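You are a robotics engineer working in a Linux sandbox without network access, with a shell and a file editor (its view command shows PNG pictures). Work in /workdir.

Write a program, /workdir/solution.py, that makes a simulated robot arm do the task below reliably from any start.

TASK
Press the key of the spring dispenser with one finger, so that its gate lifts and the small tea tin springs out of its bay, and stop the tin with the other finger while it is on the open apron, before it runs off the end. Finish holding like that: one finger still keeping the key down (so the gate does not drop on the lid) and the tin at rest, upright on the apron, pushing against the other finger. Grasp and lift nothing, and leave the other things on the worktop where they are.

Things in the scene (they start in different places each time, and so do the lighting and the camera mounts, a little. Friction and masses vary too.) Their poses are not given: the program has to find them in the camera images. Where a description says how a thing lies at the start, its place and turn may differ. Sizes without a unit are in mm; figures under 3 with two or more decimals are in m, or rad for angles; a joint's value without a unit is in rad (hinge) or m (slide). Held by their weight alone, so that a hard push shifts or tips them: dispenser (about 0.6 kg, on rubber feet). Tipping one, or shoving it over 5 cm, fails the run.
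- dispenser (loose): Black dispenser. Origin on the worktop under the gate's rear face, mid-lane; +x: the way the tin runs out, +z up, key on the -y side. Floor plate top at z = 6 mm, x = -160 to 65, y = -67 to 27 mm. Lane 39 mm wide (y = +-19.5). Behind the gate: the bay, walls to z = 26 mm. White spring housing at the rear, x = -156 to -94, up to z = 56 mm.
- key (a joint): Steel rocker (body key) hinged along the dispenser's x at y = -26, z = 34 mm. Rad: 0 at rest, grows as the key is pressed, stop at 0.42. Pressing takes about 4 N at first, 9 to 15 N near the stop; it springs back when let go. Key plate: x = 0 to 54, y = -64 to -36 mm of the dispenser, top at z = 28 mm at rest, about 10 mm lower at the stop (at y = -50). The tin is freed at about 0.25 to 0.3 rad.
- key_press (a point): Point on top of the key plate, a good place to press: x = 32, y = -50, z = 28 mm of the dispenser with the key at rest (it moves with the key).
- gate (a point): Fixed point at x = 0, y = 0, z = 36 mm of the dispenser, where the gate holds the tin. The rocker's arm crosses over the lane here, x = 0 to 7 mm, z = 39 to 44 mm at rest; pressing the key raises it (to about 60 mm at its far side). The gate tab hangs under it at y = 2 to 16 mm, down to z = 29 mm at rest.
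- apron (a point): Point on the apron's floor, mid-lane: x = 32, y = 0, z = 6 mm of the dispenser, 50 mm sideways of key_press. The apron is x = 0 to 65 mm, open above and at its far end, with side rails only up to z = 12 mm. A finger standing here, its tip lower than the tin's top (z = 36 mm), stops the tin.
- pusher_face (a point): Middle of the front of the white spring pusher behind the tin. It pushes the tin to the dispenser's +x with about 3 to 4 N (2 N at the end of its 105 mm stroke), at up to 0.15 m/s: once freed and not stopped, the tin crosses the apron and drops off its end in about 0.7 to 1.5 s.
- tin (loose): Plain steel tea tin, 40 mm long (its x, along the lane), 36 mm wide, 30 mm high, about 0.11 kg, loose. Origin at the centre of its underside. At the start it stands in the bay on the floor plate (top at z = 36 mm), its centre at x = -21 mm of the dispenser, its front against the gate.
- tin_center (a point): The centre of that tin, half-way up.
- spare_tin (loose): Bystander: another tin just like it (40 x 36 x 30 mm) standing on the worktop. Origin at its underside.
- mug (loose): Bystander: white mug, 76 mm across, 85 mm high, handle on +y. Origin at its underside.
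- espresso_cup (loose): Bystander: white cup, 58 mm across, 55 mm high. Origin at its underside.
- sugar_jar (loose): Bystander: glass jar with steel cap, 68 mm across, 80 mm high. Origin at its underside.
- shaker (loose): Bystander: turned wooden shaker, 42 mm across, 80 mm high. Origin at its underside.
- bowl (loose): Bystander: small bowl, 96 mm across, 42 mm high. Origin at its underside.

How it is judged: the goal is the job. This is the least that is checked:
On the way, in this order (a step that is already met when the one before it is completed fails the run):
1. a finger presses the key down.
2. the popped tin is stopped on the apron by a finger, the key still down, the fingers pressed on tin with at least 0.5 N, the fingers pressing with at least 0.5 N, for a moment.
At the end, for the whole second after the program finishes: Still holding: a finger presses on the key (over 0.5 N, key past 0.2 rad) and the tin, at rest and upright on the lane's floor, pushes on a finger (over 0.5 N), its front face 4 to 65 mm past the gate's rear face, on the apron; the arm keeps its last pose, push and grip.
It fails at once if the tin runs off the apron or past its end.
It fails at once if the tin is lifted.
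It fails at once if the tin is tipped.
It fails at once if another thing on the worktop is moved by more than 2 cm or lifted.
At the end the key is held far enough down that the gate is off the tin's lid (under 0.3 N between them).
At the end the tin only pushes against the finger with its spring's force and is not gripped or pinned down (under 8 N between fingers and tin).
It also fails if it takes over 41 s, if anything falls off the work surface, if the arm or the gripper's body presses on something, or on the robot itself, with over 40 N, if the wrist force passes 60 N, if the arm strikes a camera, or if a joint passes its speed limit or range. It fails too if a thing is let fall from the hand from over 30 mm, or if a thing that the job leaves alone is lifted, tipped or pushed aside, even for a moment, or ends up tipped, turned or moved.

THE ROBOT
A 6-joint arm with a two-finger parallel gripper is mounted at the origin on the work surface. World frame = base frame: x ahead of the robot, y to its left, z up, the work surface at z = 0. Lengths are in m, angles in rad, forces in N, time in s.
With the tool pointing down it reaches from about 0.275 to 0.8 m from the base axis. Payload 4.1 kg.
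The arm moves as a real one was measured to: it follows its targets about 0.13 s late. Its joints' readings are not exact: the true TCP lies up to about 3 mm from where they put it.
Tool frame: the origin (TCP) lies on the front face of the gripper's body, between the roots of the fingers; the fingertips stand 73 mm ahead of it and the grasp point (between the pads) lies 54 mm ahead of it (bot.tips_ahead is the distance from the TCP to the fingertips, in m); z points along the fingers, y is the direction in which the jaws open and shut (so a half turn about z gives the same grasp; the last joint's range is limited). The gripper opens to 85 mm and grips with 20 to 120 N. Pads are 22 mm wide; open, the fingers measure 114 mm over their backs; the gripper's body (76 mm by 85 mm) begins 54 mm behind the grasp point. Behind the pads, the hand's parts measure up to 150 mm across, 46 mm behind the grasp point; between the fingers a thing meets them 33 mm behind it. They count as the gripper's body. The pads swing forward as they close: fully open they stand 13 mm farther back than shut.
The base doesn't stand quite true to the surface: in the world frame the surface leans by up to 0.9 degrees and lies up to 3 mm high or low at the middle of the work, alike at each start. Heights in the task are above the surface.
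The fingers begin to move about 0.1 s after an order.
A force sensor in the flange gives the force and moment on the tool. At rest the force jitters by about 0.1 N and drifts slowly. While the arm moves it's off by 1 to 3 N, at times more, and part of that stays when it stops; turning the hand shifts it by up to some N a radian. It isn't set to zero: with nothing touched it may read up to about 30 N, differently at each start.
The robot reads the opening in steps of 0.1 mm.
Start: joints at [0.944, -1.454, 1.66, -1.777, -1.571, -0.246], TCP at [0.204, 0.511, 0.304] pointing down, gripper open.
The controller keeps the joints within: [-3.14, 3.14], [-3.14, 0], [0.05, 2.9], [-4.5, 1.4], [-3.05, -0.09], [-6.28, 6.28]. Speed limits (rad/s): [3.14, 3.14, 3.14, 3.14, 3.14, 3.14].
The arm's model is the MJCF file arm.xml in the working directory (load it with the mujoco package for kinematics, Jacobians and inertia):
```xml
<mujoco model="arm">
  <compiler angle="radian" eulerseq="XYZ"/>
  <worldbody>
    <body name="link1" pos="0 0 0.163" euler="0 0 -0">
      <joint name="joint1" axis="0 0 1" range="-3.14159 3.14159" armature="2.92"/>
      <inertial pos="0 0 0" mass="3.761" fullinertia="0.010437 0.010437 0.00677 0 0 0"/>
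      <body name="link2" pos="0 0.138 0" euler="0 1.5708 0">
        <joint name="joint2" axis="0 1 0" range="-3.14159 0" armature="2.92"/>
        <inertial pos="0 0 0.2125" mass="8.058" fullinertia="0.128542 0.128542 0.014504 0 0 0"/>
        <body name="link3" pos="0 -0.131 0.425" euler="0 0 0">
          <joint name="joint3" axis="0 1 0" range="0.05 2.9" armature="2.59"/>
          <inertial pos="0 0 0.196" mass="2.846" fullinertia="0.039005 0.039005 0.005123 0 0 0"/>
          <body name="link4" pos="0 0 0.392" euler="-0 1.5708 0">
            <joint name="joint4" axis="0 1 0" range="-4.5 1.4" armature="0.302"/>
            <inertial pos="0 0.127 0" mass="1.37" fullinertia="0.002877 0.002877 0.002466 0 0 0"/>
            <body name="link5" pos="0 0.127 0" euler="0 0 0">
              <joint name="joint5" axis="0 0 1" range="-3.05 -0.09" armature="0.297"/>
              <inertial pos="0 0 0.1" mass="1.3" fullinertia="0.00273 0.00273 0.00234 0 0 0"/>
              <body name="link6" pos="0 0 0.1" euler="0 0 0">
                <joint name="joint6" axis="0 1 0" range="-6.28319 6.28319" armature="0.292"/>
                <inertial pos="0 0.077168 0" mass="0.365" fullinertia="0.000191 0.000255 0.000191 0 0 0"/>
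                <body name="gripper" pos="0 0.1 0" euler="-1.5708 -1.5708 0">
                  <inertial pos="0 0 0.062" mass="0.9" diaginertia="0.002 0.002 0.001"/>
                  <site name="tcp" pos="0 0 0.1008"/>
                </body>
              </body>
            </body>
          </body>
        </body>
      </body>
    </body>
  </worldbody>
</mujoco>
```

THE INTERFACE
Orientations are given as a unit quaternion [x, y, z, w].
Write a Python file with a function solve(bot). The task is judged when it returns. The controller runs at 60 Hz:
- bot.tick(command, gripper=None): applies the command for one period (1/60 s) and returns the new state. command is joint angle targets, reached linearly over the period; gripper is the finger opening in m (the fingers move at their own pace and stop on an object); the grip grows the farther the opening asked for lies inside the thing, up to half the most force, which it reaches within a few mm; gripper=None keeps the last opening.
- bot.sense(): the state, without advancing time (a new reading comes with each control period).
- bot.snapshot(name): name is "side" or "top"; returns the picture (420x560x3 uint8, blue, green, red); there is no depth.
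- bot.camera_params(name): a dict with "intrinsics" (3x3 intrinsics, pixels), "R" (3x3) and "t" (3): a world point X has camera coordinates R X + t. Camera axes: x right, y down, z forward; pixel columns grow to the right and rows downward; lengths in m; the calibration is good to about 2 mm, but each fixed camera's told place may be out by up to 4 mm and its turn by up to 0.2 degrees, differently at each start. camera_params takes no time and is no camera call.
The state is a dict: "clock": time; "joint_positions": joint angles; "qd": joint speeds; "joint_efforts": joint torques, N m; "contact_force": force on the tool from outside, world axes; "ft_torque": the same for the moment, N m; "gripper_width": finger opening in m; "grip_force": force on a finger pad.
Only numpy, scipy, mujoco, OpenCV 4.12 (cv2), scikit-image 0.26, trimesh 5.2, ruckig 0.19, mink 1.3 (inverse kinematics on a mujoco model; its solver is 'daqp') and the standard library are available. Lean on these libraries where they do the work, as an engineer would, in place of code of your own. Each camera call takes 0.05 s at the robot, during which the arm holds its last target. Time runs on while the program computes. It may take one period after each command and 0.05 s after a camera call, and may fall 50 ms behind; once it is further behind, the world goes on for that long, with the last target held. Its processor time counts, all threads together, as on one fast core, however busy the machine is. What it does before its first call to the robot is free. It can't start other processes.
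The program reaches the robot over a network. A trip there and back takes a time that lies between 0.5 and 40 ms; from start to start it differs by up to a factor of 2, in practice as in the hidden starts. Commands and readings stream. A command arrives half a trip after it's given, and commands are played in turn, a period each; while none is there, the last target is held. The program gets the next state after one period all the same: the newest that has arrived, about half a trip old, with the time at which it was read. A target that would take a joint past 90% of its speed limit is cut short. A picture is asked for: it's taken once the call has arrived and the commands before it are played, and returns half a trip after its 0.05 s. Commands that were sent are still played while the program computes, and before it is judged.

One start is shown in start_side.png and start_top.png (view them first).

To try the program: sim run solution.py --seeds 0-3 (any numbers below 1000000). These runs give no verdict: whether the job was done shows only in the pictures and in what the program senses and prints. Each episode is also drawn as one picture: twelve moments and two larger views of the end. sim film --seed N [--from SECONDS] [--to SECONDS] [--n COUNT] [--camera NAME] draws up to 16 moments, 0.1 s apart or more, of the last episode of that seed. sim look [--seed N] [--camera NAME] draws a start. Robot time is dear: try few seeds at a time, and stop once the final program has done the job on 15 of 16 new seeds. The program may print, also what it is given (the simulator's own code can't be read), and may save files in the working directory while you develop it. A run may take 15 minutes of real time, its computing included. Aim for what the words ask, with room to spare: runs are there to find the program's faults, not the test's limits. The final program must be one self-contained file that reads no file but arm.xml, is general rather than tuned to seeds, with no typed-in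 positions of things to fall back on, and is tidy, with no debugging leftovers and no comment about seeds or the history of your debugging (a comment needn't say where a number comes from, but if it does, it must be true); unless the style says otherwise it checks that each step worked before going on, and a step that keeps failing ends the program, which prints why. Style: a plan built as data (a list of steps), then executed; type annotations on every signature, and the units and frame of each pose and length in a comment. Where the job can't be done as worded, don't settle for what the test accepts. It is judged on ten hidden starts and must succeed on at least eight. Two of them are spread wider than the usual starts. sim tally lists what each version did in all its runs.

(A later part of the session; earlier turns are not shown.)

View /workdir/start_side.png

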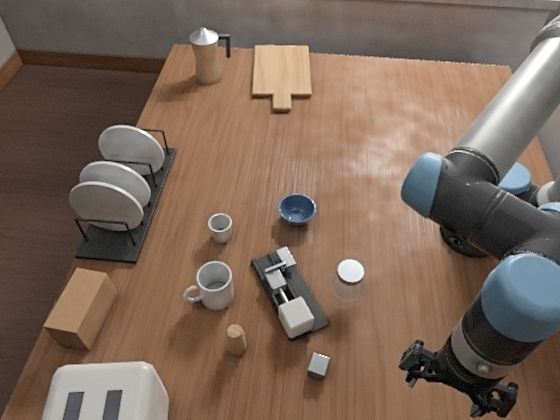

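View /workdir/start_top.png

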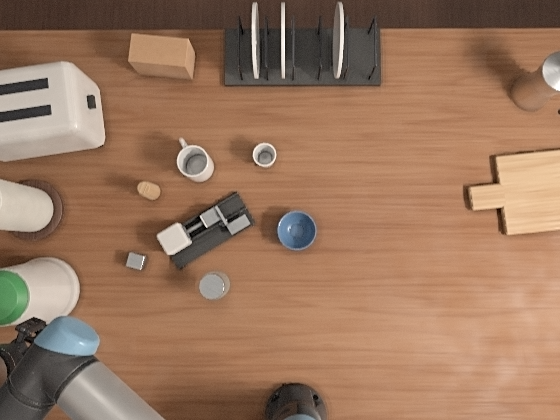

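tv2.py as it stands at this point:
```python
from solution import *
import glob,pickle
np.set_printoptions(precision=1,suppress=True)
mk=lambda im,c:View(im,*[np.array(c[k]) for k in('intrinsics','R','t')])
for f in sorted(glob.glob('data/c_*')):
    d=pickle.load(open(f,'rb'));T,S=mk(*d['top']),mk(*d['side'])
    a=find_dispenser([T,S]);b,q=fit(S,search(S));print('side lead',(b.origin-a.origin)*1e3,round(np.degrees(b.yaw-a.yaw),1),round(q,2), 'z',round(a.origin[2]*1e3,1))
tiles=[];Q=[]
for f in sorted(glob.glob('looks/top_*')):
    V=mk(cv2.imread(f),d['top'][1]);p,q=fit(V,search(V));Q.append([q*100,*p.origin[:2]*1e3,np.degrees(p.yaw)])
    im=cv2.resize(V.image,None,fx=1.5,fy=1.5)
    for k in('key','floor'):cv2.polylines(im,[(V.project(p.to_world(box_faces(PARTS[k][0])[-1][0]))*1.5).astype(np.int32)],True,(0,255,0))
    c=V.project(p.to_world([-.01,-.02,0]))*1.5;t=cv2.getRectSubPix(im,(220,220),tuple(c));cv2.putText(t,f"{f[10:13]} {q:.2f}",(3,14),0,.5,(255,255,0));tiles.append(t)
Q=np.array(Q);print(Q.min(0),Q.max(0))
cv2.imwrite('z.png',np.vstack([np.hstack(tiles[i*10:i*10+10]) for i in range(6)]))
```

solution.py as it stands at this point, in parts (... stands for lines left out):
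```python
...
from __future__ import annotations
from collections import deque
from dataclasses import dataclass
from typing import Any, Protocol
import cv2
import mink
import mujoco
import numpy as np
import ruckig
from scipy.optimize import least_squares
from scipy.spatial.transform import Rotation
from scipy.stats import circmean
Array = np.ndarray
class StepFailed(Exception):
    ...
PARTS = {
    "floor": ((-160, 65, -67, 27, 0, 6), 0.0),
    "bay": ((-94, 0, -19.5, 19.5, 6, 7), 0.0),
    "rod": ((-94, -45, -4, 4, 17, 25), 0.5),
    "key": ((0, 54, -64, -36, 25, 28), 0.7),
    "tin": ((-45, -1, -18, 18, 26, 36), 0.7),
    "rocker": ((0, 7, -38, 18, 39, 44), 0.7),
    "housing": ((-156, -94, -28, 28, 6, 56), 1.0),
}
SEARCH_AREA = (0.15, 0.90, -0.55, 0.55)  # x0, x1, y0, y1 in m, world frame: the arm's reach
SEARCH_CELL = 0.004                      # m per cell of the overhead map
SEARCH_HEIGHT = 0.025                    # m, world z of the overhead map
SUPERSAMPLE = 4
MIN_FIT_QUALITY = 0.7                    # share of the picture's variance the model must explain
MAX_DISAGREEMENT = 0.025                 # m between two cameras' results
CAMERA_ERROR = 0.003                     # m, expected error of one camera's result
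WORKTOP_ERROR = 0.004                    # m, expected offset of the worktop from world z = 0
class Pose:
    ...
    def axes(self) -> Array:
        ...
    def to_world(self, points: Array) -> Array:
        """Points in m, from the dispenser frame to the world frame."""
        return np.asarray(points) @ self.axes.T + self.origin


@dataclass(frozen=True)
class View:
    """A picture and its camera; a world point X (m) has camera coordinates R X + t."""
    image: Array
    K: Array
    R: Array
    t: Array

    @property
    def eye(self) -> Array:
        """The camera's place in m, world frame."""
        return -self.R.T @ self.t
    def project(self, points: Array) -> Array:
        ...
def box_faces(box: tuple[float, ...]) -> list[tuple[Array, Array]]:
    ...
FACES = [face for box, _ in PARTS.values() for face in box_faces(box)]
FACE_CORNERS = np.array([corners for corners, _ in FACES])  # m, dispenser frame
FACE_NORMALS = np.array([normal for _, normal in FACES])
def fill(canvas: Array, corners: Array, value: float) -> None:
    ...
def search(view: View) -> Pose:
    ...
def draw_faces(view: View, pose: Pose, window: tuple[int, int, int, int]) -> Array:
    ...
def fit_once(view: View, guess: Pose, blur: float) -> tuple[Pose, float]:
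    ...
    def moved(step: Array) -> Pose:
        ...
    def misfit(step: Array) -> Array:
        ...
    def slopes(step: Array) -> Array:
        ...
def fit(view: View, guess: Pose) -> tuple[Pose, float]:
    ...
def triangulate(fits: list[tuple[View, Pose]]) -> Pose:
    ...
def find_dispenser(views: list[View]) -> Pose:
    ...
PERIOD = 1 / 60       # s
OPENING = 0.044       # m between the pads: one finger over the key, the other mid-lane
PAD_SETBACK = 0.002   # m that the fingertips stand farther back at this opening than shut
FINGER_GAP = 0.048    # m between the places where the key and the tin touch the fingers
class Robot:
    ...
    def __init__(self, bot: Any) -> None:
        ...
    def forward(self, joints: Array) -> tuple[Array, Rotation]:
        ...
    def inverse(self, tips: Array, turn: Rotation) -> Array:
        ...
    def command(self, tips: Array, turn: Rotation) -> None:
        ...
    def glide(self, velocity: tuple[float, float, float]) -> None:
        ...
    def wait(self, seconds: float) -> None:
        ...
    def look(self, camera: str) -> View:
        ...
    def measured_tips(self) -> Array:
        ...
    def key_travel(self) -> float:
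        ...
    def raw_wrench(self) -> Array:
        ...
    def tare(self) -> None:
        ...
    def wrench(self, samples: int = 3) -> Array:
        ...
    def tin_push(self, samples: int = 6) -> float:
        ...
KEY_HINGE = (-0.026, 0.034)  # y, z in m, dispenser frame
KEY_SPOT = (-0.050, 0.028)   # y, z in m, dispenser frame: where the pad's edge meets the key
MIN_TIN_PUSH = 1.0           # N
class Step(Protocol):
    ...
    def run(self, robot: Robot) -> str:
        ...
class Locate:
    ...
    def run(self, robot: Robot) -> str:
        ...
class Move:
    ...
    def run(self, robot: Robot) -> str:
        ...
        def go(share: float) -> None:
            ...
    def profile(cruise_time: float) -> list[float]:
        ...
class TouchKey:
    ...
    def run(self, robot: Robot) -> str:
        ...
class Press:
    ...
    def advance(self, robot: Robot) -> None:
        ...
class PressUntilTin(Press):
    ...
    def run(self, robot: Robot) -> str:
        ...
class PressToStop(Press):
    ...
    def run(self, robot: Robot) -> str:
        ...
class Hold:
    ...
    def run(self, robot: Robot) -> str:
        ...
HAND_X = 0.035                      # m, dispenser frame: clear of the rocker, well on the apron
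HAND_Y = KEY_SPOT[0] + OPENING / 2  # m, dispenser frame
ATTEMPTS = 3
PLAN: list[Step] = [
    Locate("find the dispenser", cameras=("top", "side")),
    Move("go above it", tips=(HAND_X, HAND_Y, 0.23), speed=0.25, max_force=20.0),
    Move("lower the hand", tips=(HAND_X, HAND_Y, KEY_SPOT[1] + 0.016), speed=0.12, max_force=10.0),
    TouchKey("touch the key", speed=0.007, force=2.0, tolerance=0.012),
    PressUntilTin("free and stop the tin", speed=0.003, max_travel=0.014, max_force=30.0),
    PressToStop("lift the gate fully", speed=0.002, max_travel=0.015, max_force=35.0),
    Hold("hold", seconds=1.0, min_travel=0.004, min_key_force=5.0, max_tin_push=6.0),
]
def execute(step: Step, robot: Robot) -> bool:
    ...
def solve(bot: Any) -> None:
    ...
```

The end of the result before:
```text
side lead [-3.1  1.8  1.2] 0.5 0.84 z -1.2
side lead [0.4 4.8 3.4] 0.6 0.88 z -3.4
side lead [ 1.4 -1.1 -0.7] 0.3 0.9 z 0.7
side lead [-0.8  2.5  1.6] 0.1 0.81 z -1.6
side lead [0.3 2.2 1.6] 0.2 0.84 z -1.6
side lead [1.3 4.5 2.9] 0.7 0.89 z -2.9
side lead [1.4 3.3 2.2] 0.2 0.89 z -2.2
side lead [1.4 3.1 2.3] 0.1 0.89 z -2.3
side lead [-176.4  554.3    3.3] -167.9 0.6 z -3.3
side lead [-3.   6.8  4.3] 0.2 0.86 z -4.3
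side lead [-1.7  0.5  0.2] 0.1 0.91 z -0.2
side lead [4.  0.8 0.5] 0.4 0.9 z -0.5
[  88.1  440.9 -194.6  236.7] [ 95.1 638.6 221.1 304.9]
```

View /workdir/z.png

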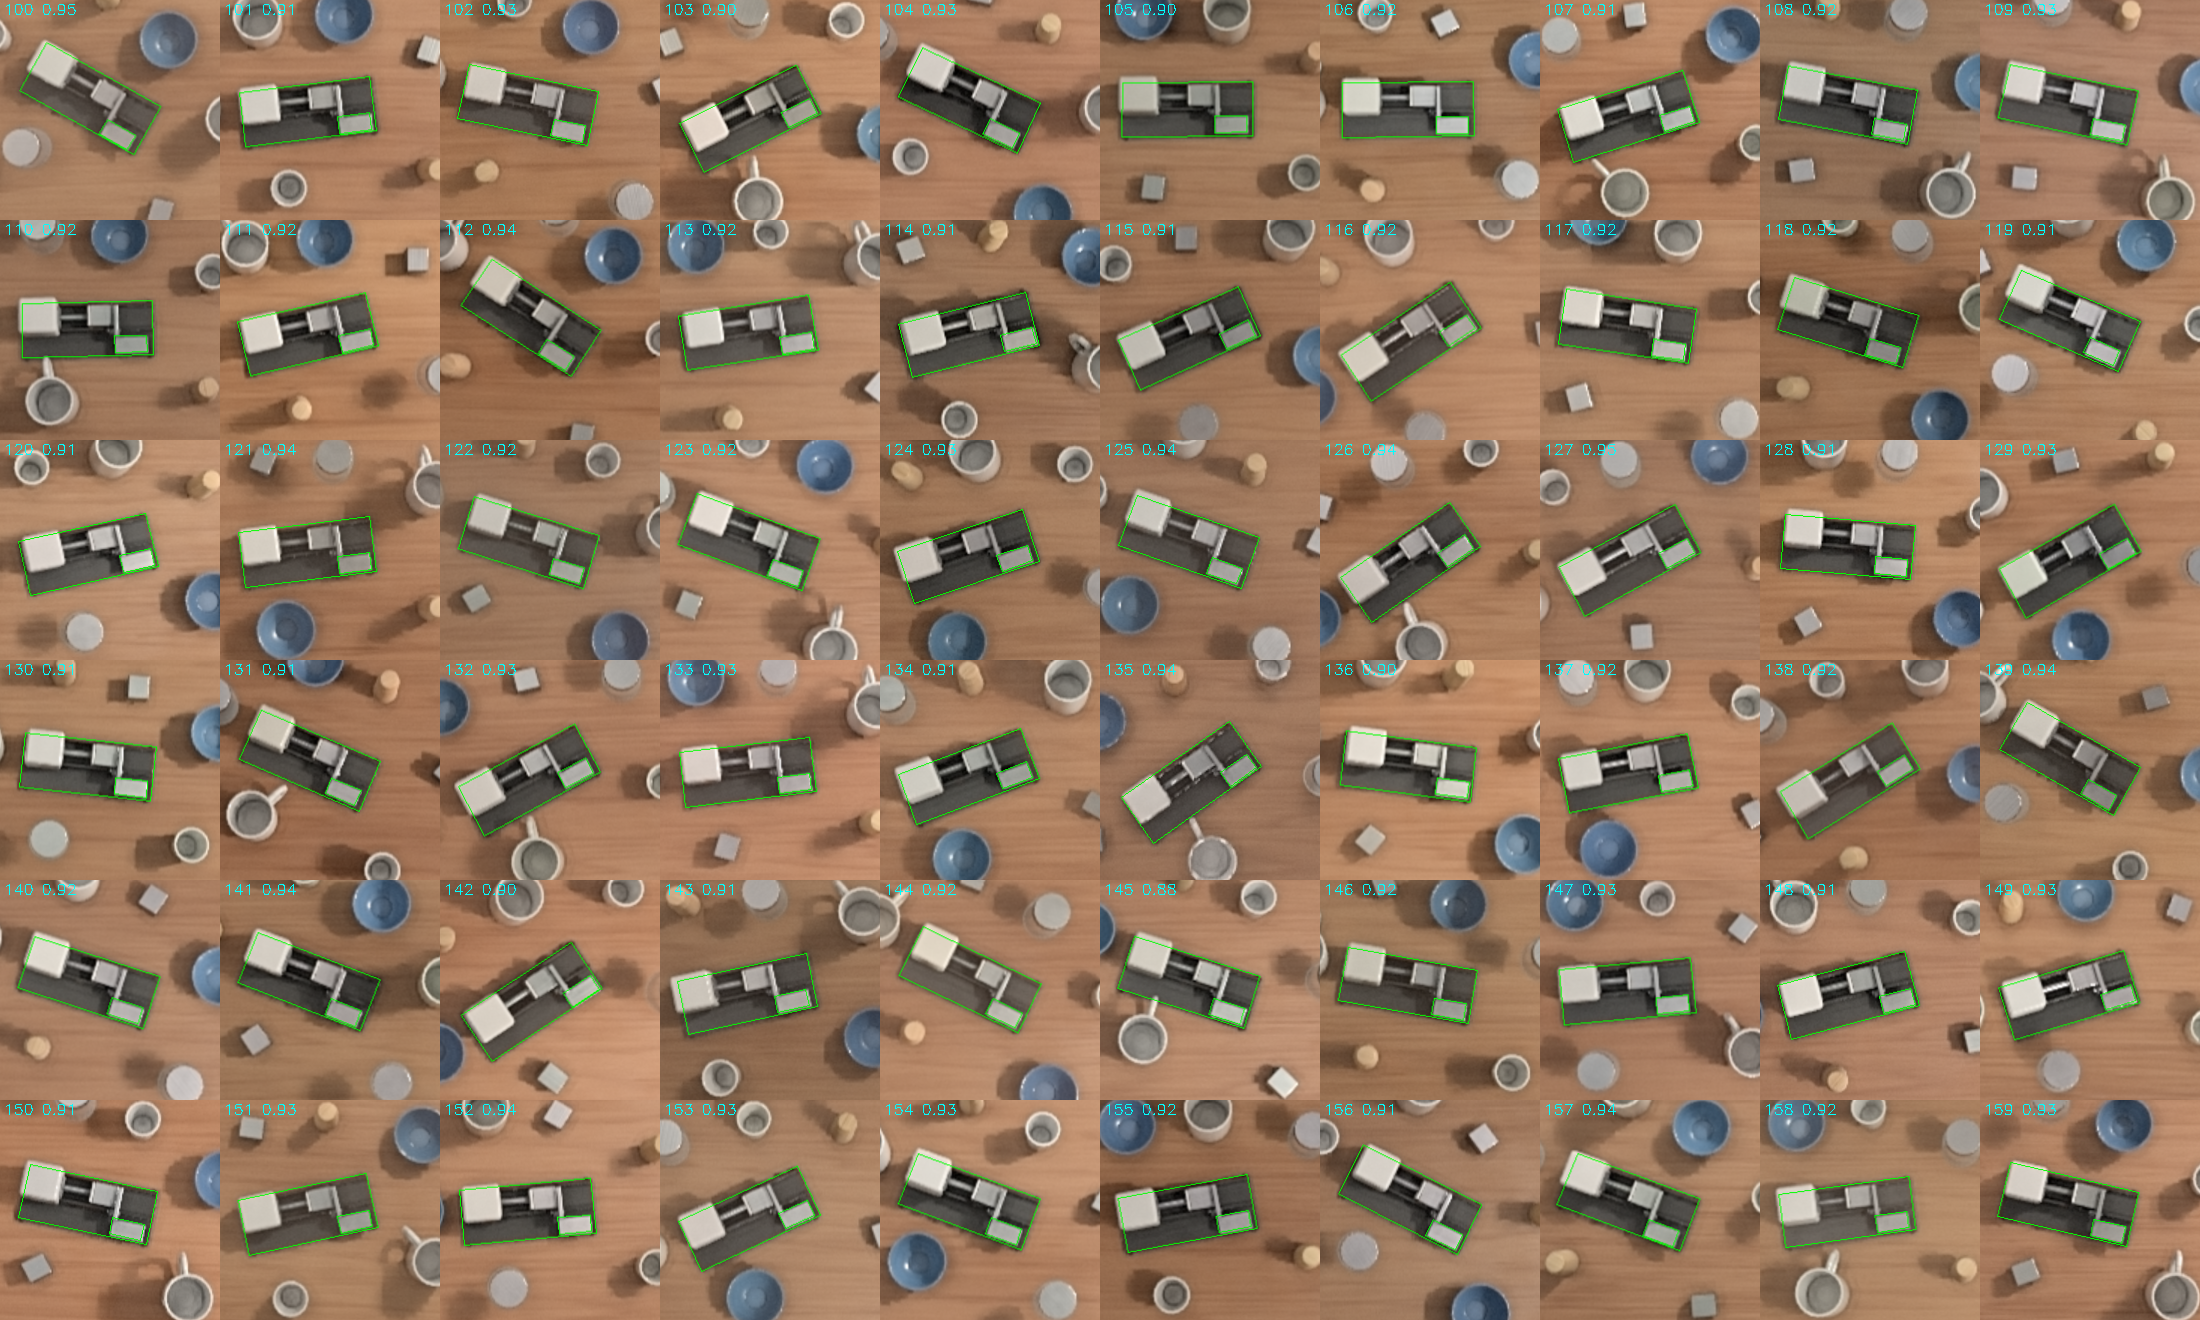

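```bash
cd /workdir; python - <<'E'
s=open('solution.py').read()
s=s.replace("SEARCH_AREA = (0.15, 0.90, -0.55, 0.55)  # x0, x1, y0, y1 in m, world frame: the arm's reach","SEARCH_AREA = (0.10, 0.95, -0.65, 0.65)  # x0, x1, y0, y1 in m, world frame: ahead of the arm")
s=s.replace('''    image: Array
    K: Array
''','''    image: Array
    K: Array  # intrinsics in pixels
''')
open('solution.py','w').write(s)
E
python tv2.py | tail -13; python -m pyflakes solution.py; awk 'length>100' solution.py; sim run solution.py --seeds 200-207
```

```text
side lead [-3.1  1.6  1.3] 0.3 0.84 z -1.3
side lead [0.6 4.9 3.2] 0.5 0.88 z -3.2
side lead [ 1.7 -1.1 -0.7] 0.4 0.9 z 0.7
side lead [-0.8  2.3  1.5] 0.1 0.81 z -1.5
side lead [0.3 2.3 1.5] 0.2 0.84 z -1.5
side lead [-137.   371.5    2.8] -49.7 0.64 z -2.8
side lead [1.4 3.3 2.2] 0.1 0.89 z -2.2
side lead [1.6 3.3 2.4] 0.2 0.89 z -2.4
side lead [-196.9  595.4    3.2] -159.5 0.49 z -3.2
side lead [-97.8 559.6   4.3] -241.4 0.39 z -4.3
side lead [-1.7  0.5  0.3] 0.0 0.91 z -0.3
side lead [4.  0.9 0.5] 0.3 0.9 z -0.5
[  88.   440.8 -194.4  236.7] [ 95.1 638.5 221.1 304.9]
seed 200: ran (17.98 s, 0.39 s of it while the program computed)
  peaks (forces smoothed over 0.04 s; joint_speed as a share of its limit): {'wrist_N': 22.85, 'joint_speed': 0.18}
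  printed:
    find the dispenser: origin [ 0.5171  0.1436 -0.0054] m, yaw 4.349 rad
    go above it: within 0.0 mm
    lower the hand: within 0.0 mm
    touch the key: +1.8 mm from the height seen
    free and stop the tin: tin pushes with 3.1 N at 6.5 mm
    lift the gate fully: stop at 10.4 mm, 22.0 N
    hold: key 10.2 mm down under 15.6 N (-1.0 N sideways), tin pushes with 3.3 N
    done: holding the key down with the tin stopped on the apron
seed 201: ran (18.32 s, 0.37 s of it while the program computed)
  peaks (forces smoothed over 0.04 s; joint_speed as a share of its limit): {'wrist_N': 23.21, 'joint_speed': 0.25}
  printed:
    find the dispenser: origin [ 0.5307  0.0377 -0.0016] m, yaw 4.842 rad
    go above it: within 0.0 mm
    lower the hand: within 0.0 mm
    touch the key: -1.5 mm from the height seen
    free and stop the tin: tin pushes with 2.9 N at 5.7 mm
    lift the gate fully: stop at 8.9 mm, 22.7 N
    hold: key 8.7 mm down under 16.1 N (-1.0 N sideways), tin pushes with 3.2 N
    done: holding the key down with the tin stopped on the apron
seed 202: ran (18.53 s, 0.37 s of it while the program computed)
  peaks (forces smoothed over 0.04 s; joint_speed as a share of its limit): {'wrist_N': 22.82, 'joint_speed': 0.3}
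  printed:
    find the dispenser: origin [ 0.4507 -0.1123 -0.0017] m, yaw 4.960 rad
    go above it: within 0.0 mm
    lower the hand: within 0.0 mm
    touch the key: +0.6 mm from the height seen
    free and stop the tin: tin pushes with 2.4 N at 6.2 mm
    lift the gate fully: stop at 9.6 mm, 21.6 N
    hold: key 9.4 mm down under 14.8 N (-1.0 N sideways), tin pushes with 3.1 N
    done: holding the key down with the tin stopped on the apron
seed 203: ran (19.82 s, 0.39 s of it while the program computed)
  peaks (forces smoothed over 0.04 s; joint_speed as a share of its limit): {'wrist_N': 19.81, 'joint_speed': 0.19}
  printed:
    find the dispenser: origin [0.5831 0.008  0.0015] m, yaw 4.410 rad
    go above it: within 0.0 mm
    lower the hand: within 0.0 mm
    touch the key: -4.9 mm from the height seen
    free and stop the tin: tin pushes with 3.1 N at 6.8 mm
    lift the gate fully: stop at 10.9 mm, 19.6 N
    hold: key 10.8 mm down under 13.7 N (-1.1 N sideways), tin pushes with 3.4 N
    done: holding the key down with the tin stopped on the apron
seed 204: ran (17.88 s, 0.42 s of it while the program computed)
  peaks (forces smoothed over 0.04 s; joint_speed as a share of its limit): {'wrist_N': 25.16, 'joint_speed': 0.2}
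  printed:
    find the dispenser: origin [ 0.4832  0.1238 -0.0023] m, yaw 4.399 rad
    go above it: within 0.0 mm
    lower the hand: within 0.0 mm
    touch the key: -0.8 mm from the height seen
    free and stop the tin: tin pushes with 3.3 N at 5.8 mm
    lift the gate fully: stop at 9.1 mm, 24.6 N
    hold: key 9.0 mm down under 17.7 N (-0.7 N sideways), tin pushes with 3.4 N
    done: holding the key down with the tin stopped on the apron
seed 205: ran (19.02 s, 0.38 s of it while the program computed)
  peaks (forces smoothed over 0.04 s; joint_speed as a share of its limit): {'wrist_N': 21.81, 'joint_speed': 0.21}
  printed:
    find the dispenser: origin [ 0.5077 -0.09   -0.001 ] m, yaw 4.361 rad
    go above it: within 0.0 mm
    lower the hand: within 0.0 mm
    touch the key: -0.9 mm from the height seen
    free and stop the tin: tin pushes with 3.1 N at 6.3 mm
    lift the gate fully: stop at 10.0 mm, 21.2 N
    hold: key 9.8 mm down under 14.5 N (-1.1 N sideways), tin pushes with 3.7 N
    done: holding the key down with the tin stopped on the apron
seed 206: ran (18.97 s, 0.41 s of it while the program computed)
  peaks (forces smoothed over 0.04 s; joint_speed as a share of its limit): {'wrist_N': 21.89, 'joint_speed': 0.22}
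  printed:
    find the dispenser: origin [0.5122 0.0347 0.001 ] m, yaw 4.516 rad
    go above it: within 0.0 mm
    lower the hand: within 0.0 mm
    touch the key: -3.8 mm from the height seen
    free and stop the tin: tin pushes with 2.6 N at 6.4 mm
    lift the gate fully: stop at 9.9 mm, 21.3 N
    hold: key 9.8 mm down under 14.8 N (-1.2 N sideways), tin pushes with 3.0 N
    done: holding the key down with the tin stopped on the apron
seed 207: ran (18.37 s, 0.33 s of it while the program computed)
  peaks (forces smoothed over 0.04 s; joint_speed as a share of its limit): {'wrist_N': 21.58, 'joint_speed': 0.25}
  printed:
    find the dispenser: origin [ 0.5284  0.0565 -0.0029] m, yaw 4.822 rad
    go above it: within 0.0 mm
    lower the hand: within 0.0 mm
    touch the key: -0.2 mm from the height seen
    free and stop the tin: tin pushes with 2.9 N at 6.2 mm
    lift the gate fully: stop at 9.8 mm, 21.3 N
    hold: key 9.6 mm down under 14.6 N (-1.0 N sideways), tin pushes with 3.4 N
    done: holding the key down with the tin stopped on the apron
seed 200 drawn, picture: /workdir/pics/film_25_200.png
seed 201 drawn, picture: /workdir/pics/film_25_201.png
seed 202 drawn, picture: /workdir/pics/film_25_202.png
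seed 203 drawn, picture: /workdir/pics/film_25_203.png
seed 204 drawn, picture: /workdir/pics/film_25_204.png
seed 205 drawn, picture: /workdir/pics/film_25_205.png
seed 206 drawn, picture: /workdir/pics/film_25_206.png
seed 207 drawn, picture: /workdir/pics/film_25_207.png
8 run
```

```bash
cd /workdir; sim run solution.py --seeds 208-215 | grep -v -e within -e drawn -e printed; python - <<'E'
import cv2,glob,numpy as np
T=[]
for s in range(200,216):
    im=cv2.imread(sorted(glob.glob(f'pics/film_*_{s}.png'))[-1])[675:,600:]
    t=cv2.resize(im[130:370,170:410],None,fx=2.2,fy=2.2,interpolation=cv2.INTER_CUBIC);cv2.putText(t,str(s),(5,25),0,.8,(0,255,255),2);T.append(t)
cv2.imwrite('z.png',np.vstack([np.hstack(T[i*4:i*4+4]) for i in range(4)]))
E
sim tally
```

View /workdir/z.png

```text
seed 208: ran (18.71 s, 0.38 s of it while the program computed)
  peaks (forces smoothed over 0.04 s; joint_speed as a share of its limit): {'wrist_N': 21.19, 'joint_speed': 0.23}
    find the dispenser: origin [ 0.6087  0.1275 -0.0014] m, yaw 4.790 rad
    touch the key: -3.2 mm from the height seen
    free and stop the tin: tin pushes with 2.8 N at 6.0 mm
    lift the gate fully: stop at 9.2 mm, 20.8 N
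    hold: key 9.1 mm down under 15.7 N (-0.9 N sideways), tin pushes with 2.9 N
    done: holding the key down with the tin stopped on the apron
seed 209: ran (18.06 s, 0.39 s of it while the program computed)
  peaks (forces smoothed over 0.04 s; joint_speed as a share of its limit): {'wrist_N': 25.33, 'joint_speed': 0.21}
    find the dispenser: origin [ 0.4809 -0.0013 -0.0016] m, yaw 4.149 rad
    touch the key: -0.7 mm from the height seen
    free and stop the tin: tin pushes with 3.4 N at 5.8 mm
    lift the gate fully: stop at 8.9 mm, 24.8 N
    hold: key 8.7 mm down under 17.8 N (-0.6 N sideways), tin pushes with 3.6 N
    done: holding the key down with the tin stopped on the apron
seed 210: ran (18.4 s, 0.42 s of it while the program computed)
  peaks (forces smoothed over 0.04 s; joint_speed as a share of its limit): {'wrist_N': 21.71, 'joint_speed': 0.27}
    find the dispenser: origin [ 0.4776  0.0089 -0.0031] m, yaw 4.872 rad
    touch the key: +0.9 mm from the height seen
    free and stop the tin: tin pushes with 2.9 N at 6.5 mm
    lift the gate fully: stop at 10.0 mm, 21.0 N
    hold: key 9.8 mm down under 13.8 N (-0.9 N sideways), tin pushes with 3.4 N
    done: holding the key down with the tin stopped on the apron
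seed 211: ran (19.39 s, 0.38 s of it while the program computed)
  peaks (forces smoothed over 0.04 s; joint_speed as a share of its limit): {'wrist_N': 18.97, 'joint_speed': 0.25}
    find the dispenser: origin [ 0.5833  0.0965 -0.0023] m, yaw 4.906 rad
    touch the key: -1.7 mm from the height seen
    free and stop the tin: tin pushes with 2.8 N at 7.1 mm
    lift the gate fully: stop at 11.6 mm, 18.7 N
    hold: key 11.5 mm down under 13.3 N (-1.7 N sideways), tin pushes with 3.5 N
    done: holding the key down with the tin stopped on the apron
seed 212: ran (18.67 s, 0.36 s of it while the program computed)
  peaks (forces smoothed over 0.04 s; joint_speed as a share of its limit): {'wrist_N': 22.19, 'joint_speed': 0.28}
    find the dispenser: origin [ 0.5303 -0.0687 -0.003 ] m, yaw 5.081 rad
    touch the key: +0.6 mm from the height seen
    free and stop the tin: tin pushes with 2.6 N at 6.1 mm
    lift the gate fully: stop at 9.6 mm, 20.9 N
    hold: key 9.4 mm down under 14.9 N (-1.2 N sideways), tin pushes with 3.2 N
    done: holding the key down with the tin stopped on the apron
seed 213: ran (19.59 s, 0.38 s of it while the program computed)
  peaks (forces smoothed over 0.04 s; joint_speed as a share of its limit): {'wrist_N': 20.49, 'joint_speed': 0.21}
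    find the dispenser: origin [0.5415 0.1427 0.001 ] m, yaw 4.613 rad
    touch the key: -4.9 mm from the height seen
    free and stop the tin: tin pushes with 3.1 N at 7.2 mm
    lift the gate fully: stop at 11.7 mm, 19.8 N
    hold: key 11.6 mm down under 13.7 N (-1.3 N sideways), tin pushes with 3.6 N
    done: holding the key down with the tin stopped on the apron
seed 214: ran (18.63 s, 0.38 s of it while the program computed)
  peaks (forces smoothed over 0.04 s; joint_speed as a share of its limit): {'wrist_N': 21.8, 'joint_speed': 0.3}
    find the dispenser: origin [ 0.5107 -0.0309 -0.0022] m, yaw 5.221 rad
    touch the key: -0.2 mm from the height seen
    free and stop the tin: tin pushes with 2.7 N at 6.7 mm
    lift the gate fully: stop at 9.9 mm, 20.5 N
    hold: key 9.7 mm down under 14.5 N (-1.5 N sideways), tin pushes with 3.3 N
    done: holding the key down with the tin stopped on the apron
seed 215: ran (18.49 s, 0.38 s of it while the program computed)
  peaks (forces smoothed over 0.04 s; joint_speed as a share of its limit): {'wrist_N': 22.18, 'joint_speed': 0.29}
    find the dispenser: origin [ 0.5204 -0.0535 -0.0024] m, yaw 5.157 rad
    touch the key: -0.0 mm from the height seen
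    free and stop the tin: tin pushes with 2.7 N at 5.8 mm
    lift the gate fully: stop at 9.2 mm, 20.8 N
    hold: key 9.0 mm down under 15.2 N (-1.0 N sideways), tin pushes with 3.6 N
    done: holding the key down with the tin stopped on the apron
8 run
version 1, cap.py: 12 runs, on seeds 0-11; peak wrist force 0 N, highest fall 0 mm, largest shift of a thing to be left alone 0 mm
version 2, explore.py: 2 runs, on seeds 0-1; peak wrist force 26 N, highest fall 0 mm, largest shift of a thing to be left alone 0 mm
version 3, logged.py: 3 runs, on seeds 1-3; peak wrist force 27 N, highest fall 0 mm, largest shift of a thing to be left alone 0 mm
version 4, solution.py as it stands: 16 runs, on seeds 200-215; peak wrist force 25 N, highest fall 0 mm, largest shift of a thing to be left alone 0 mm
```

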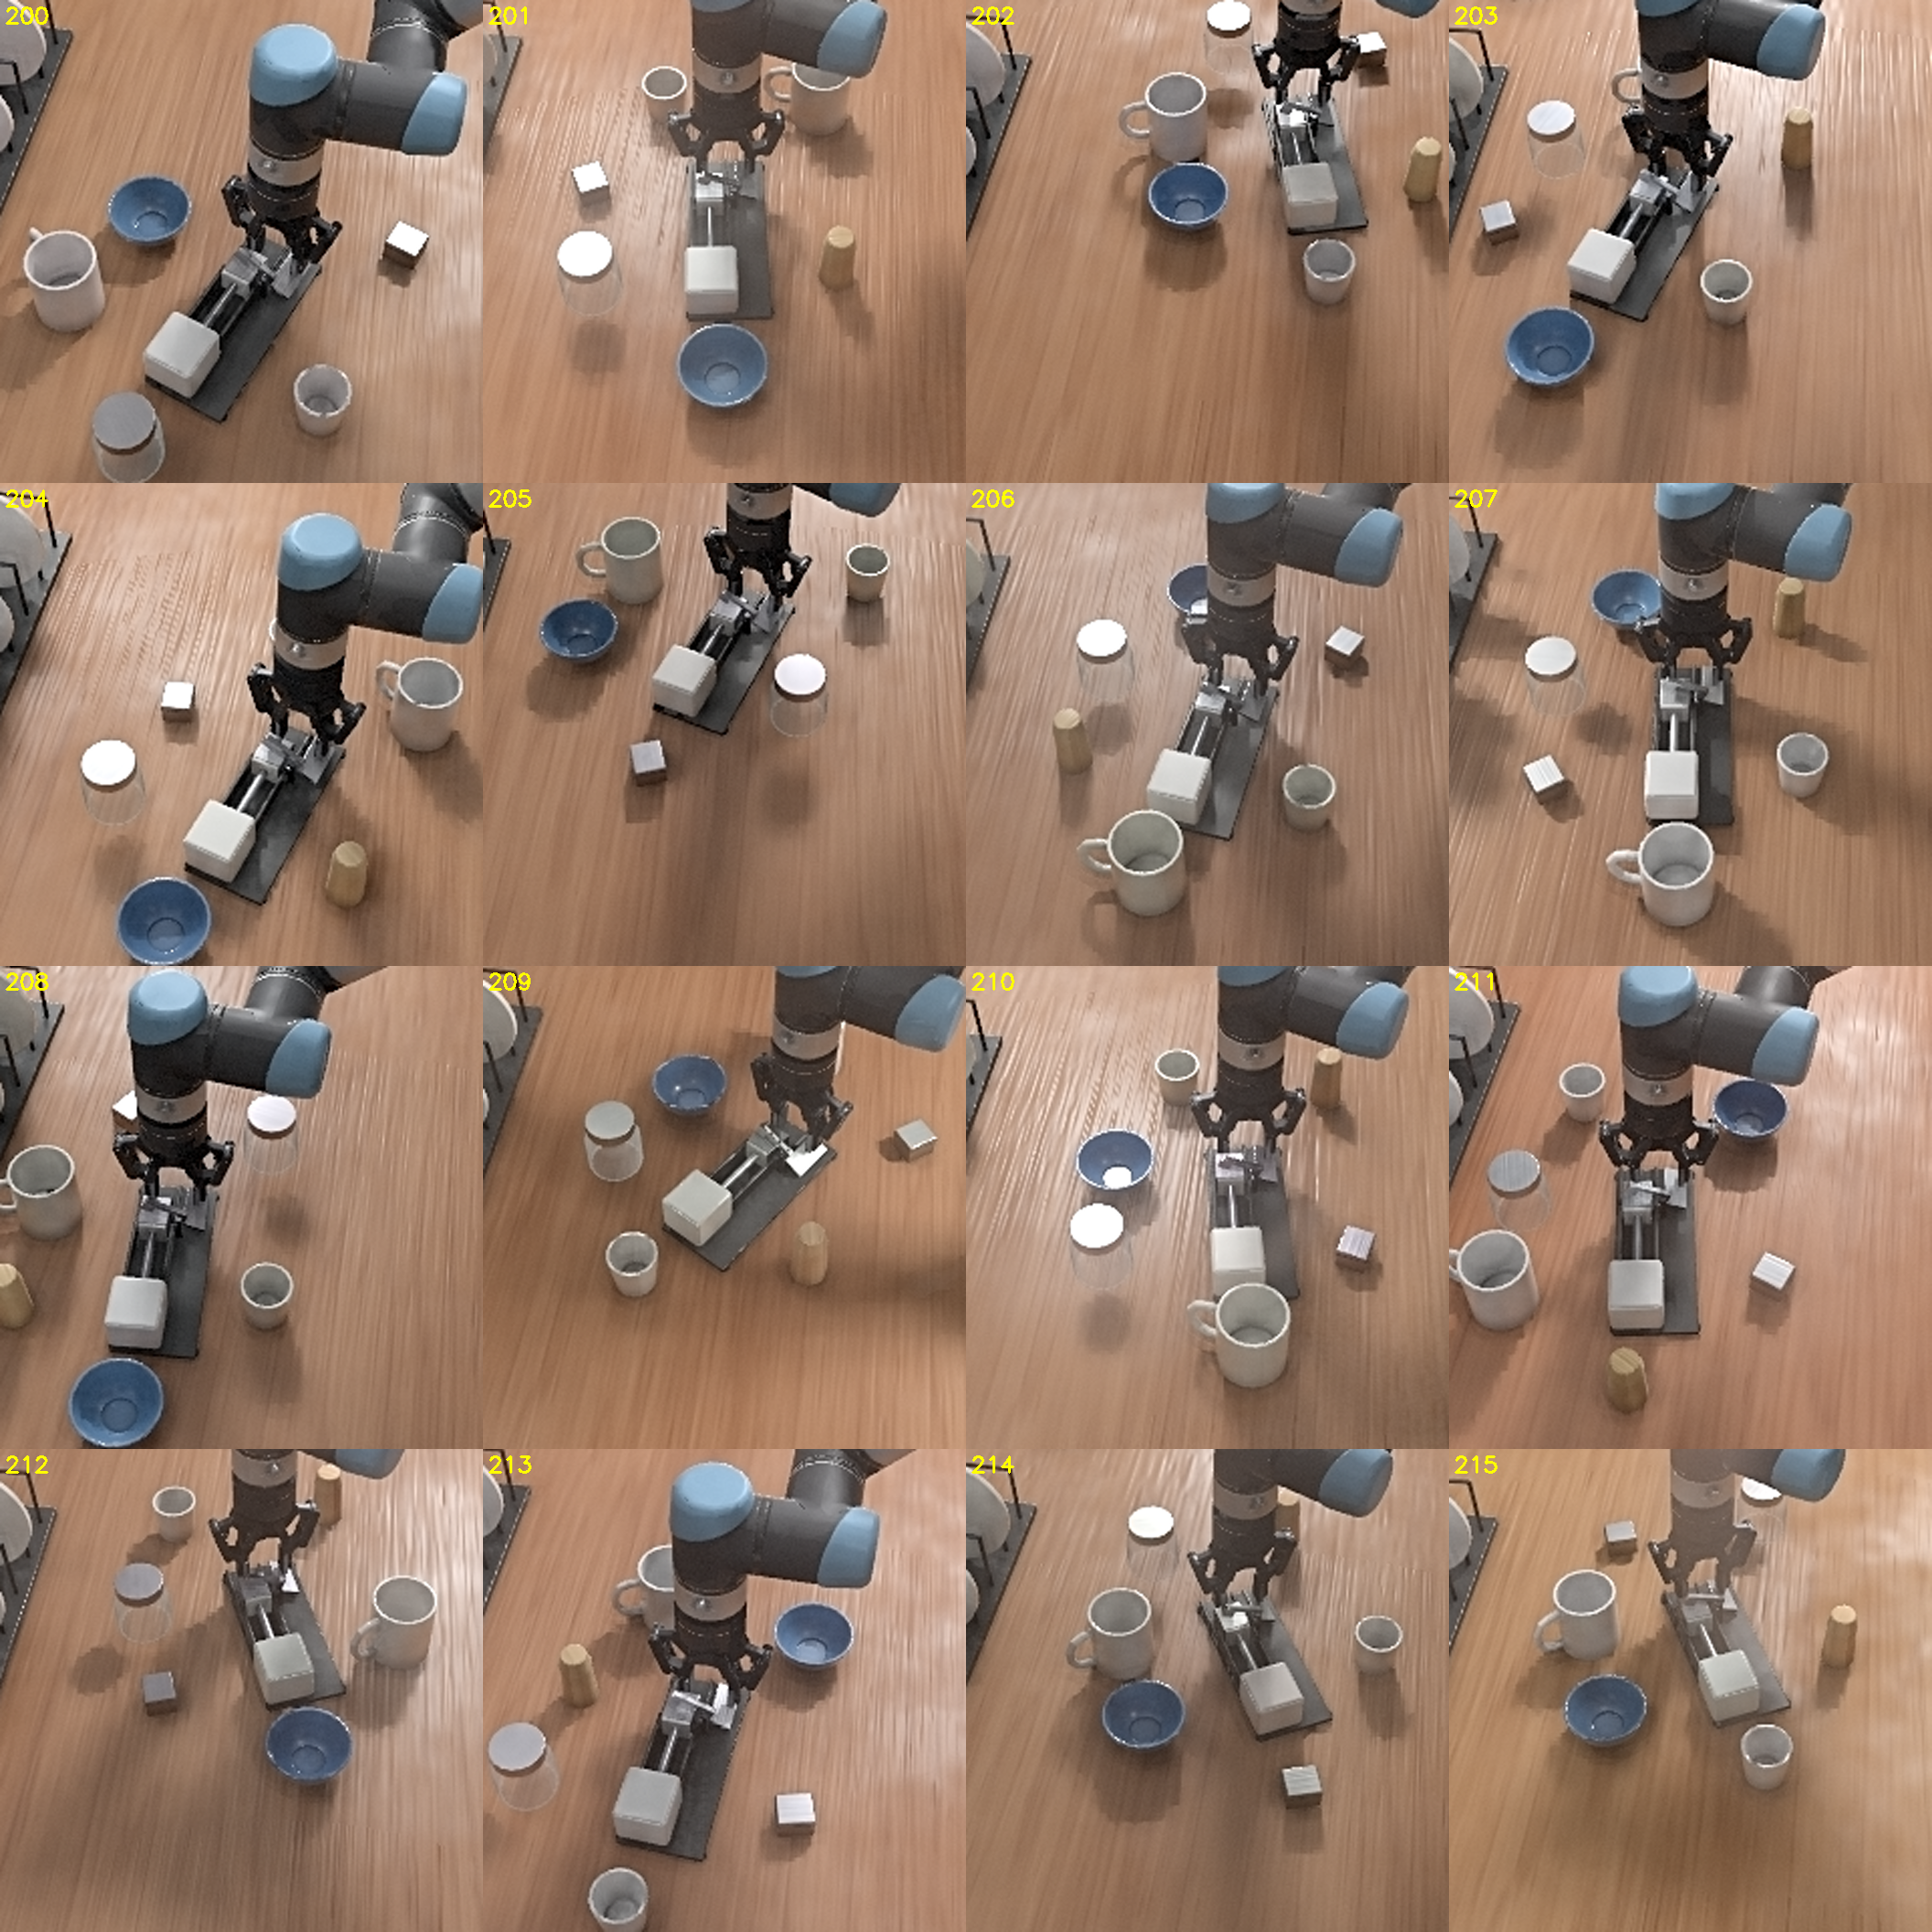

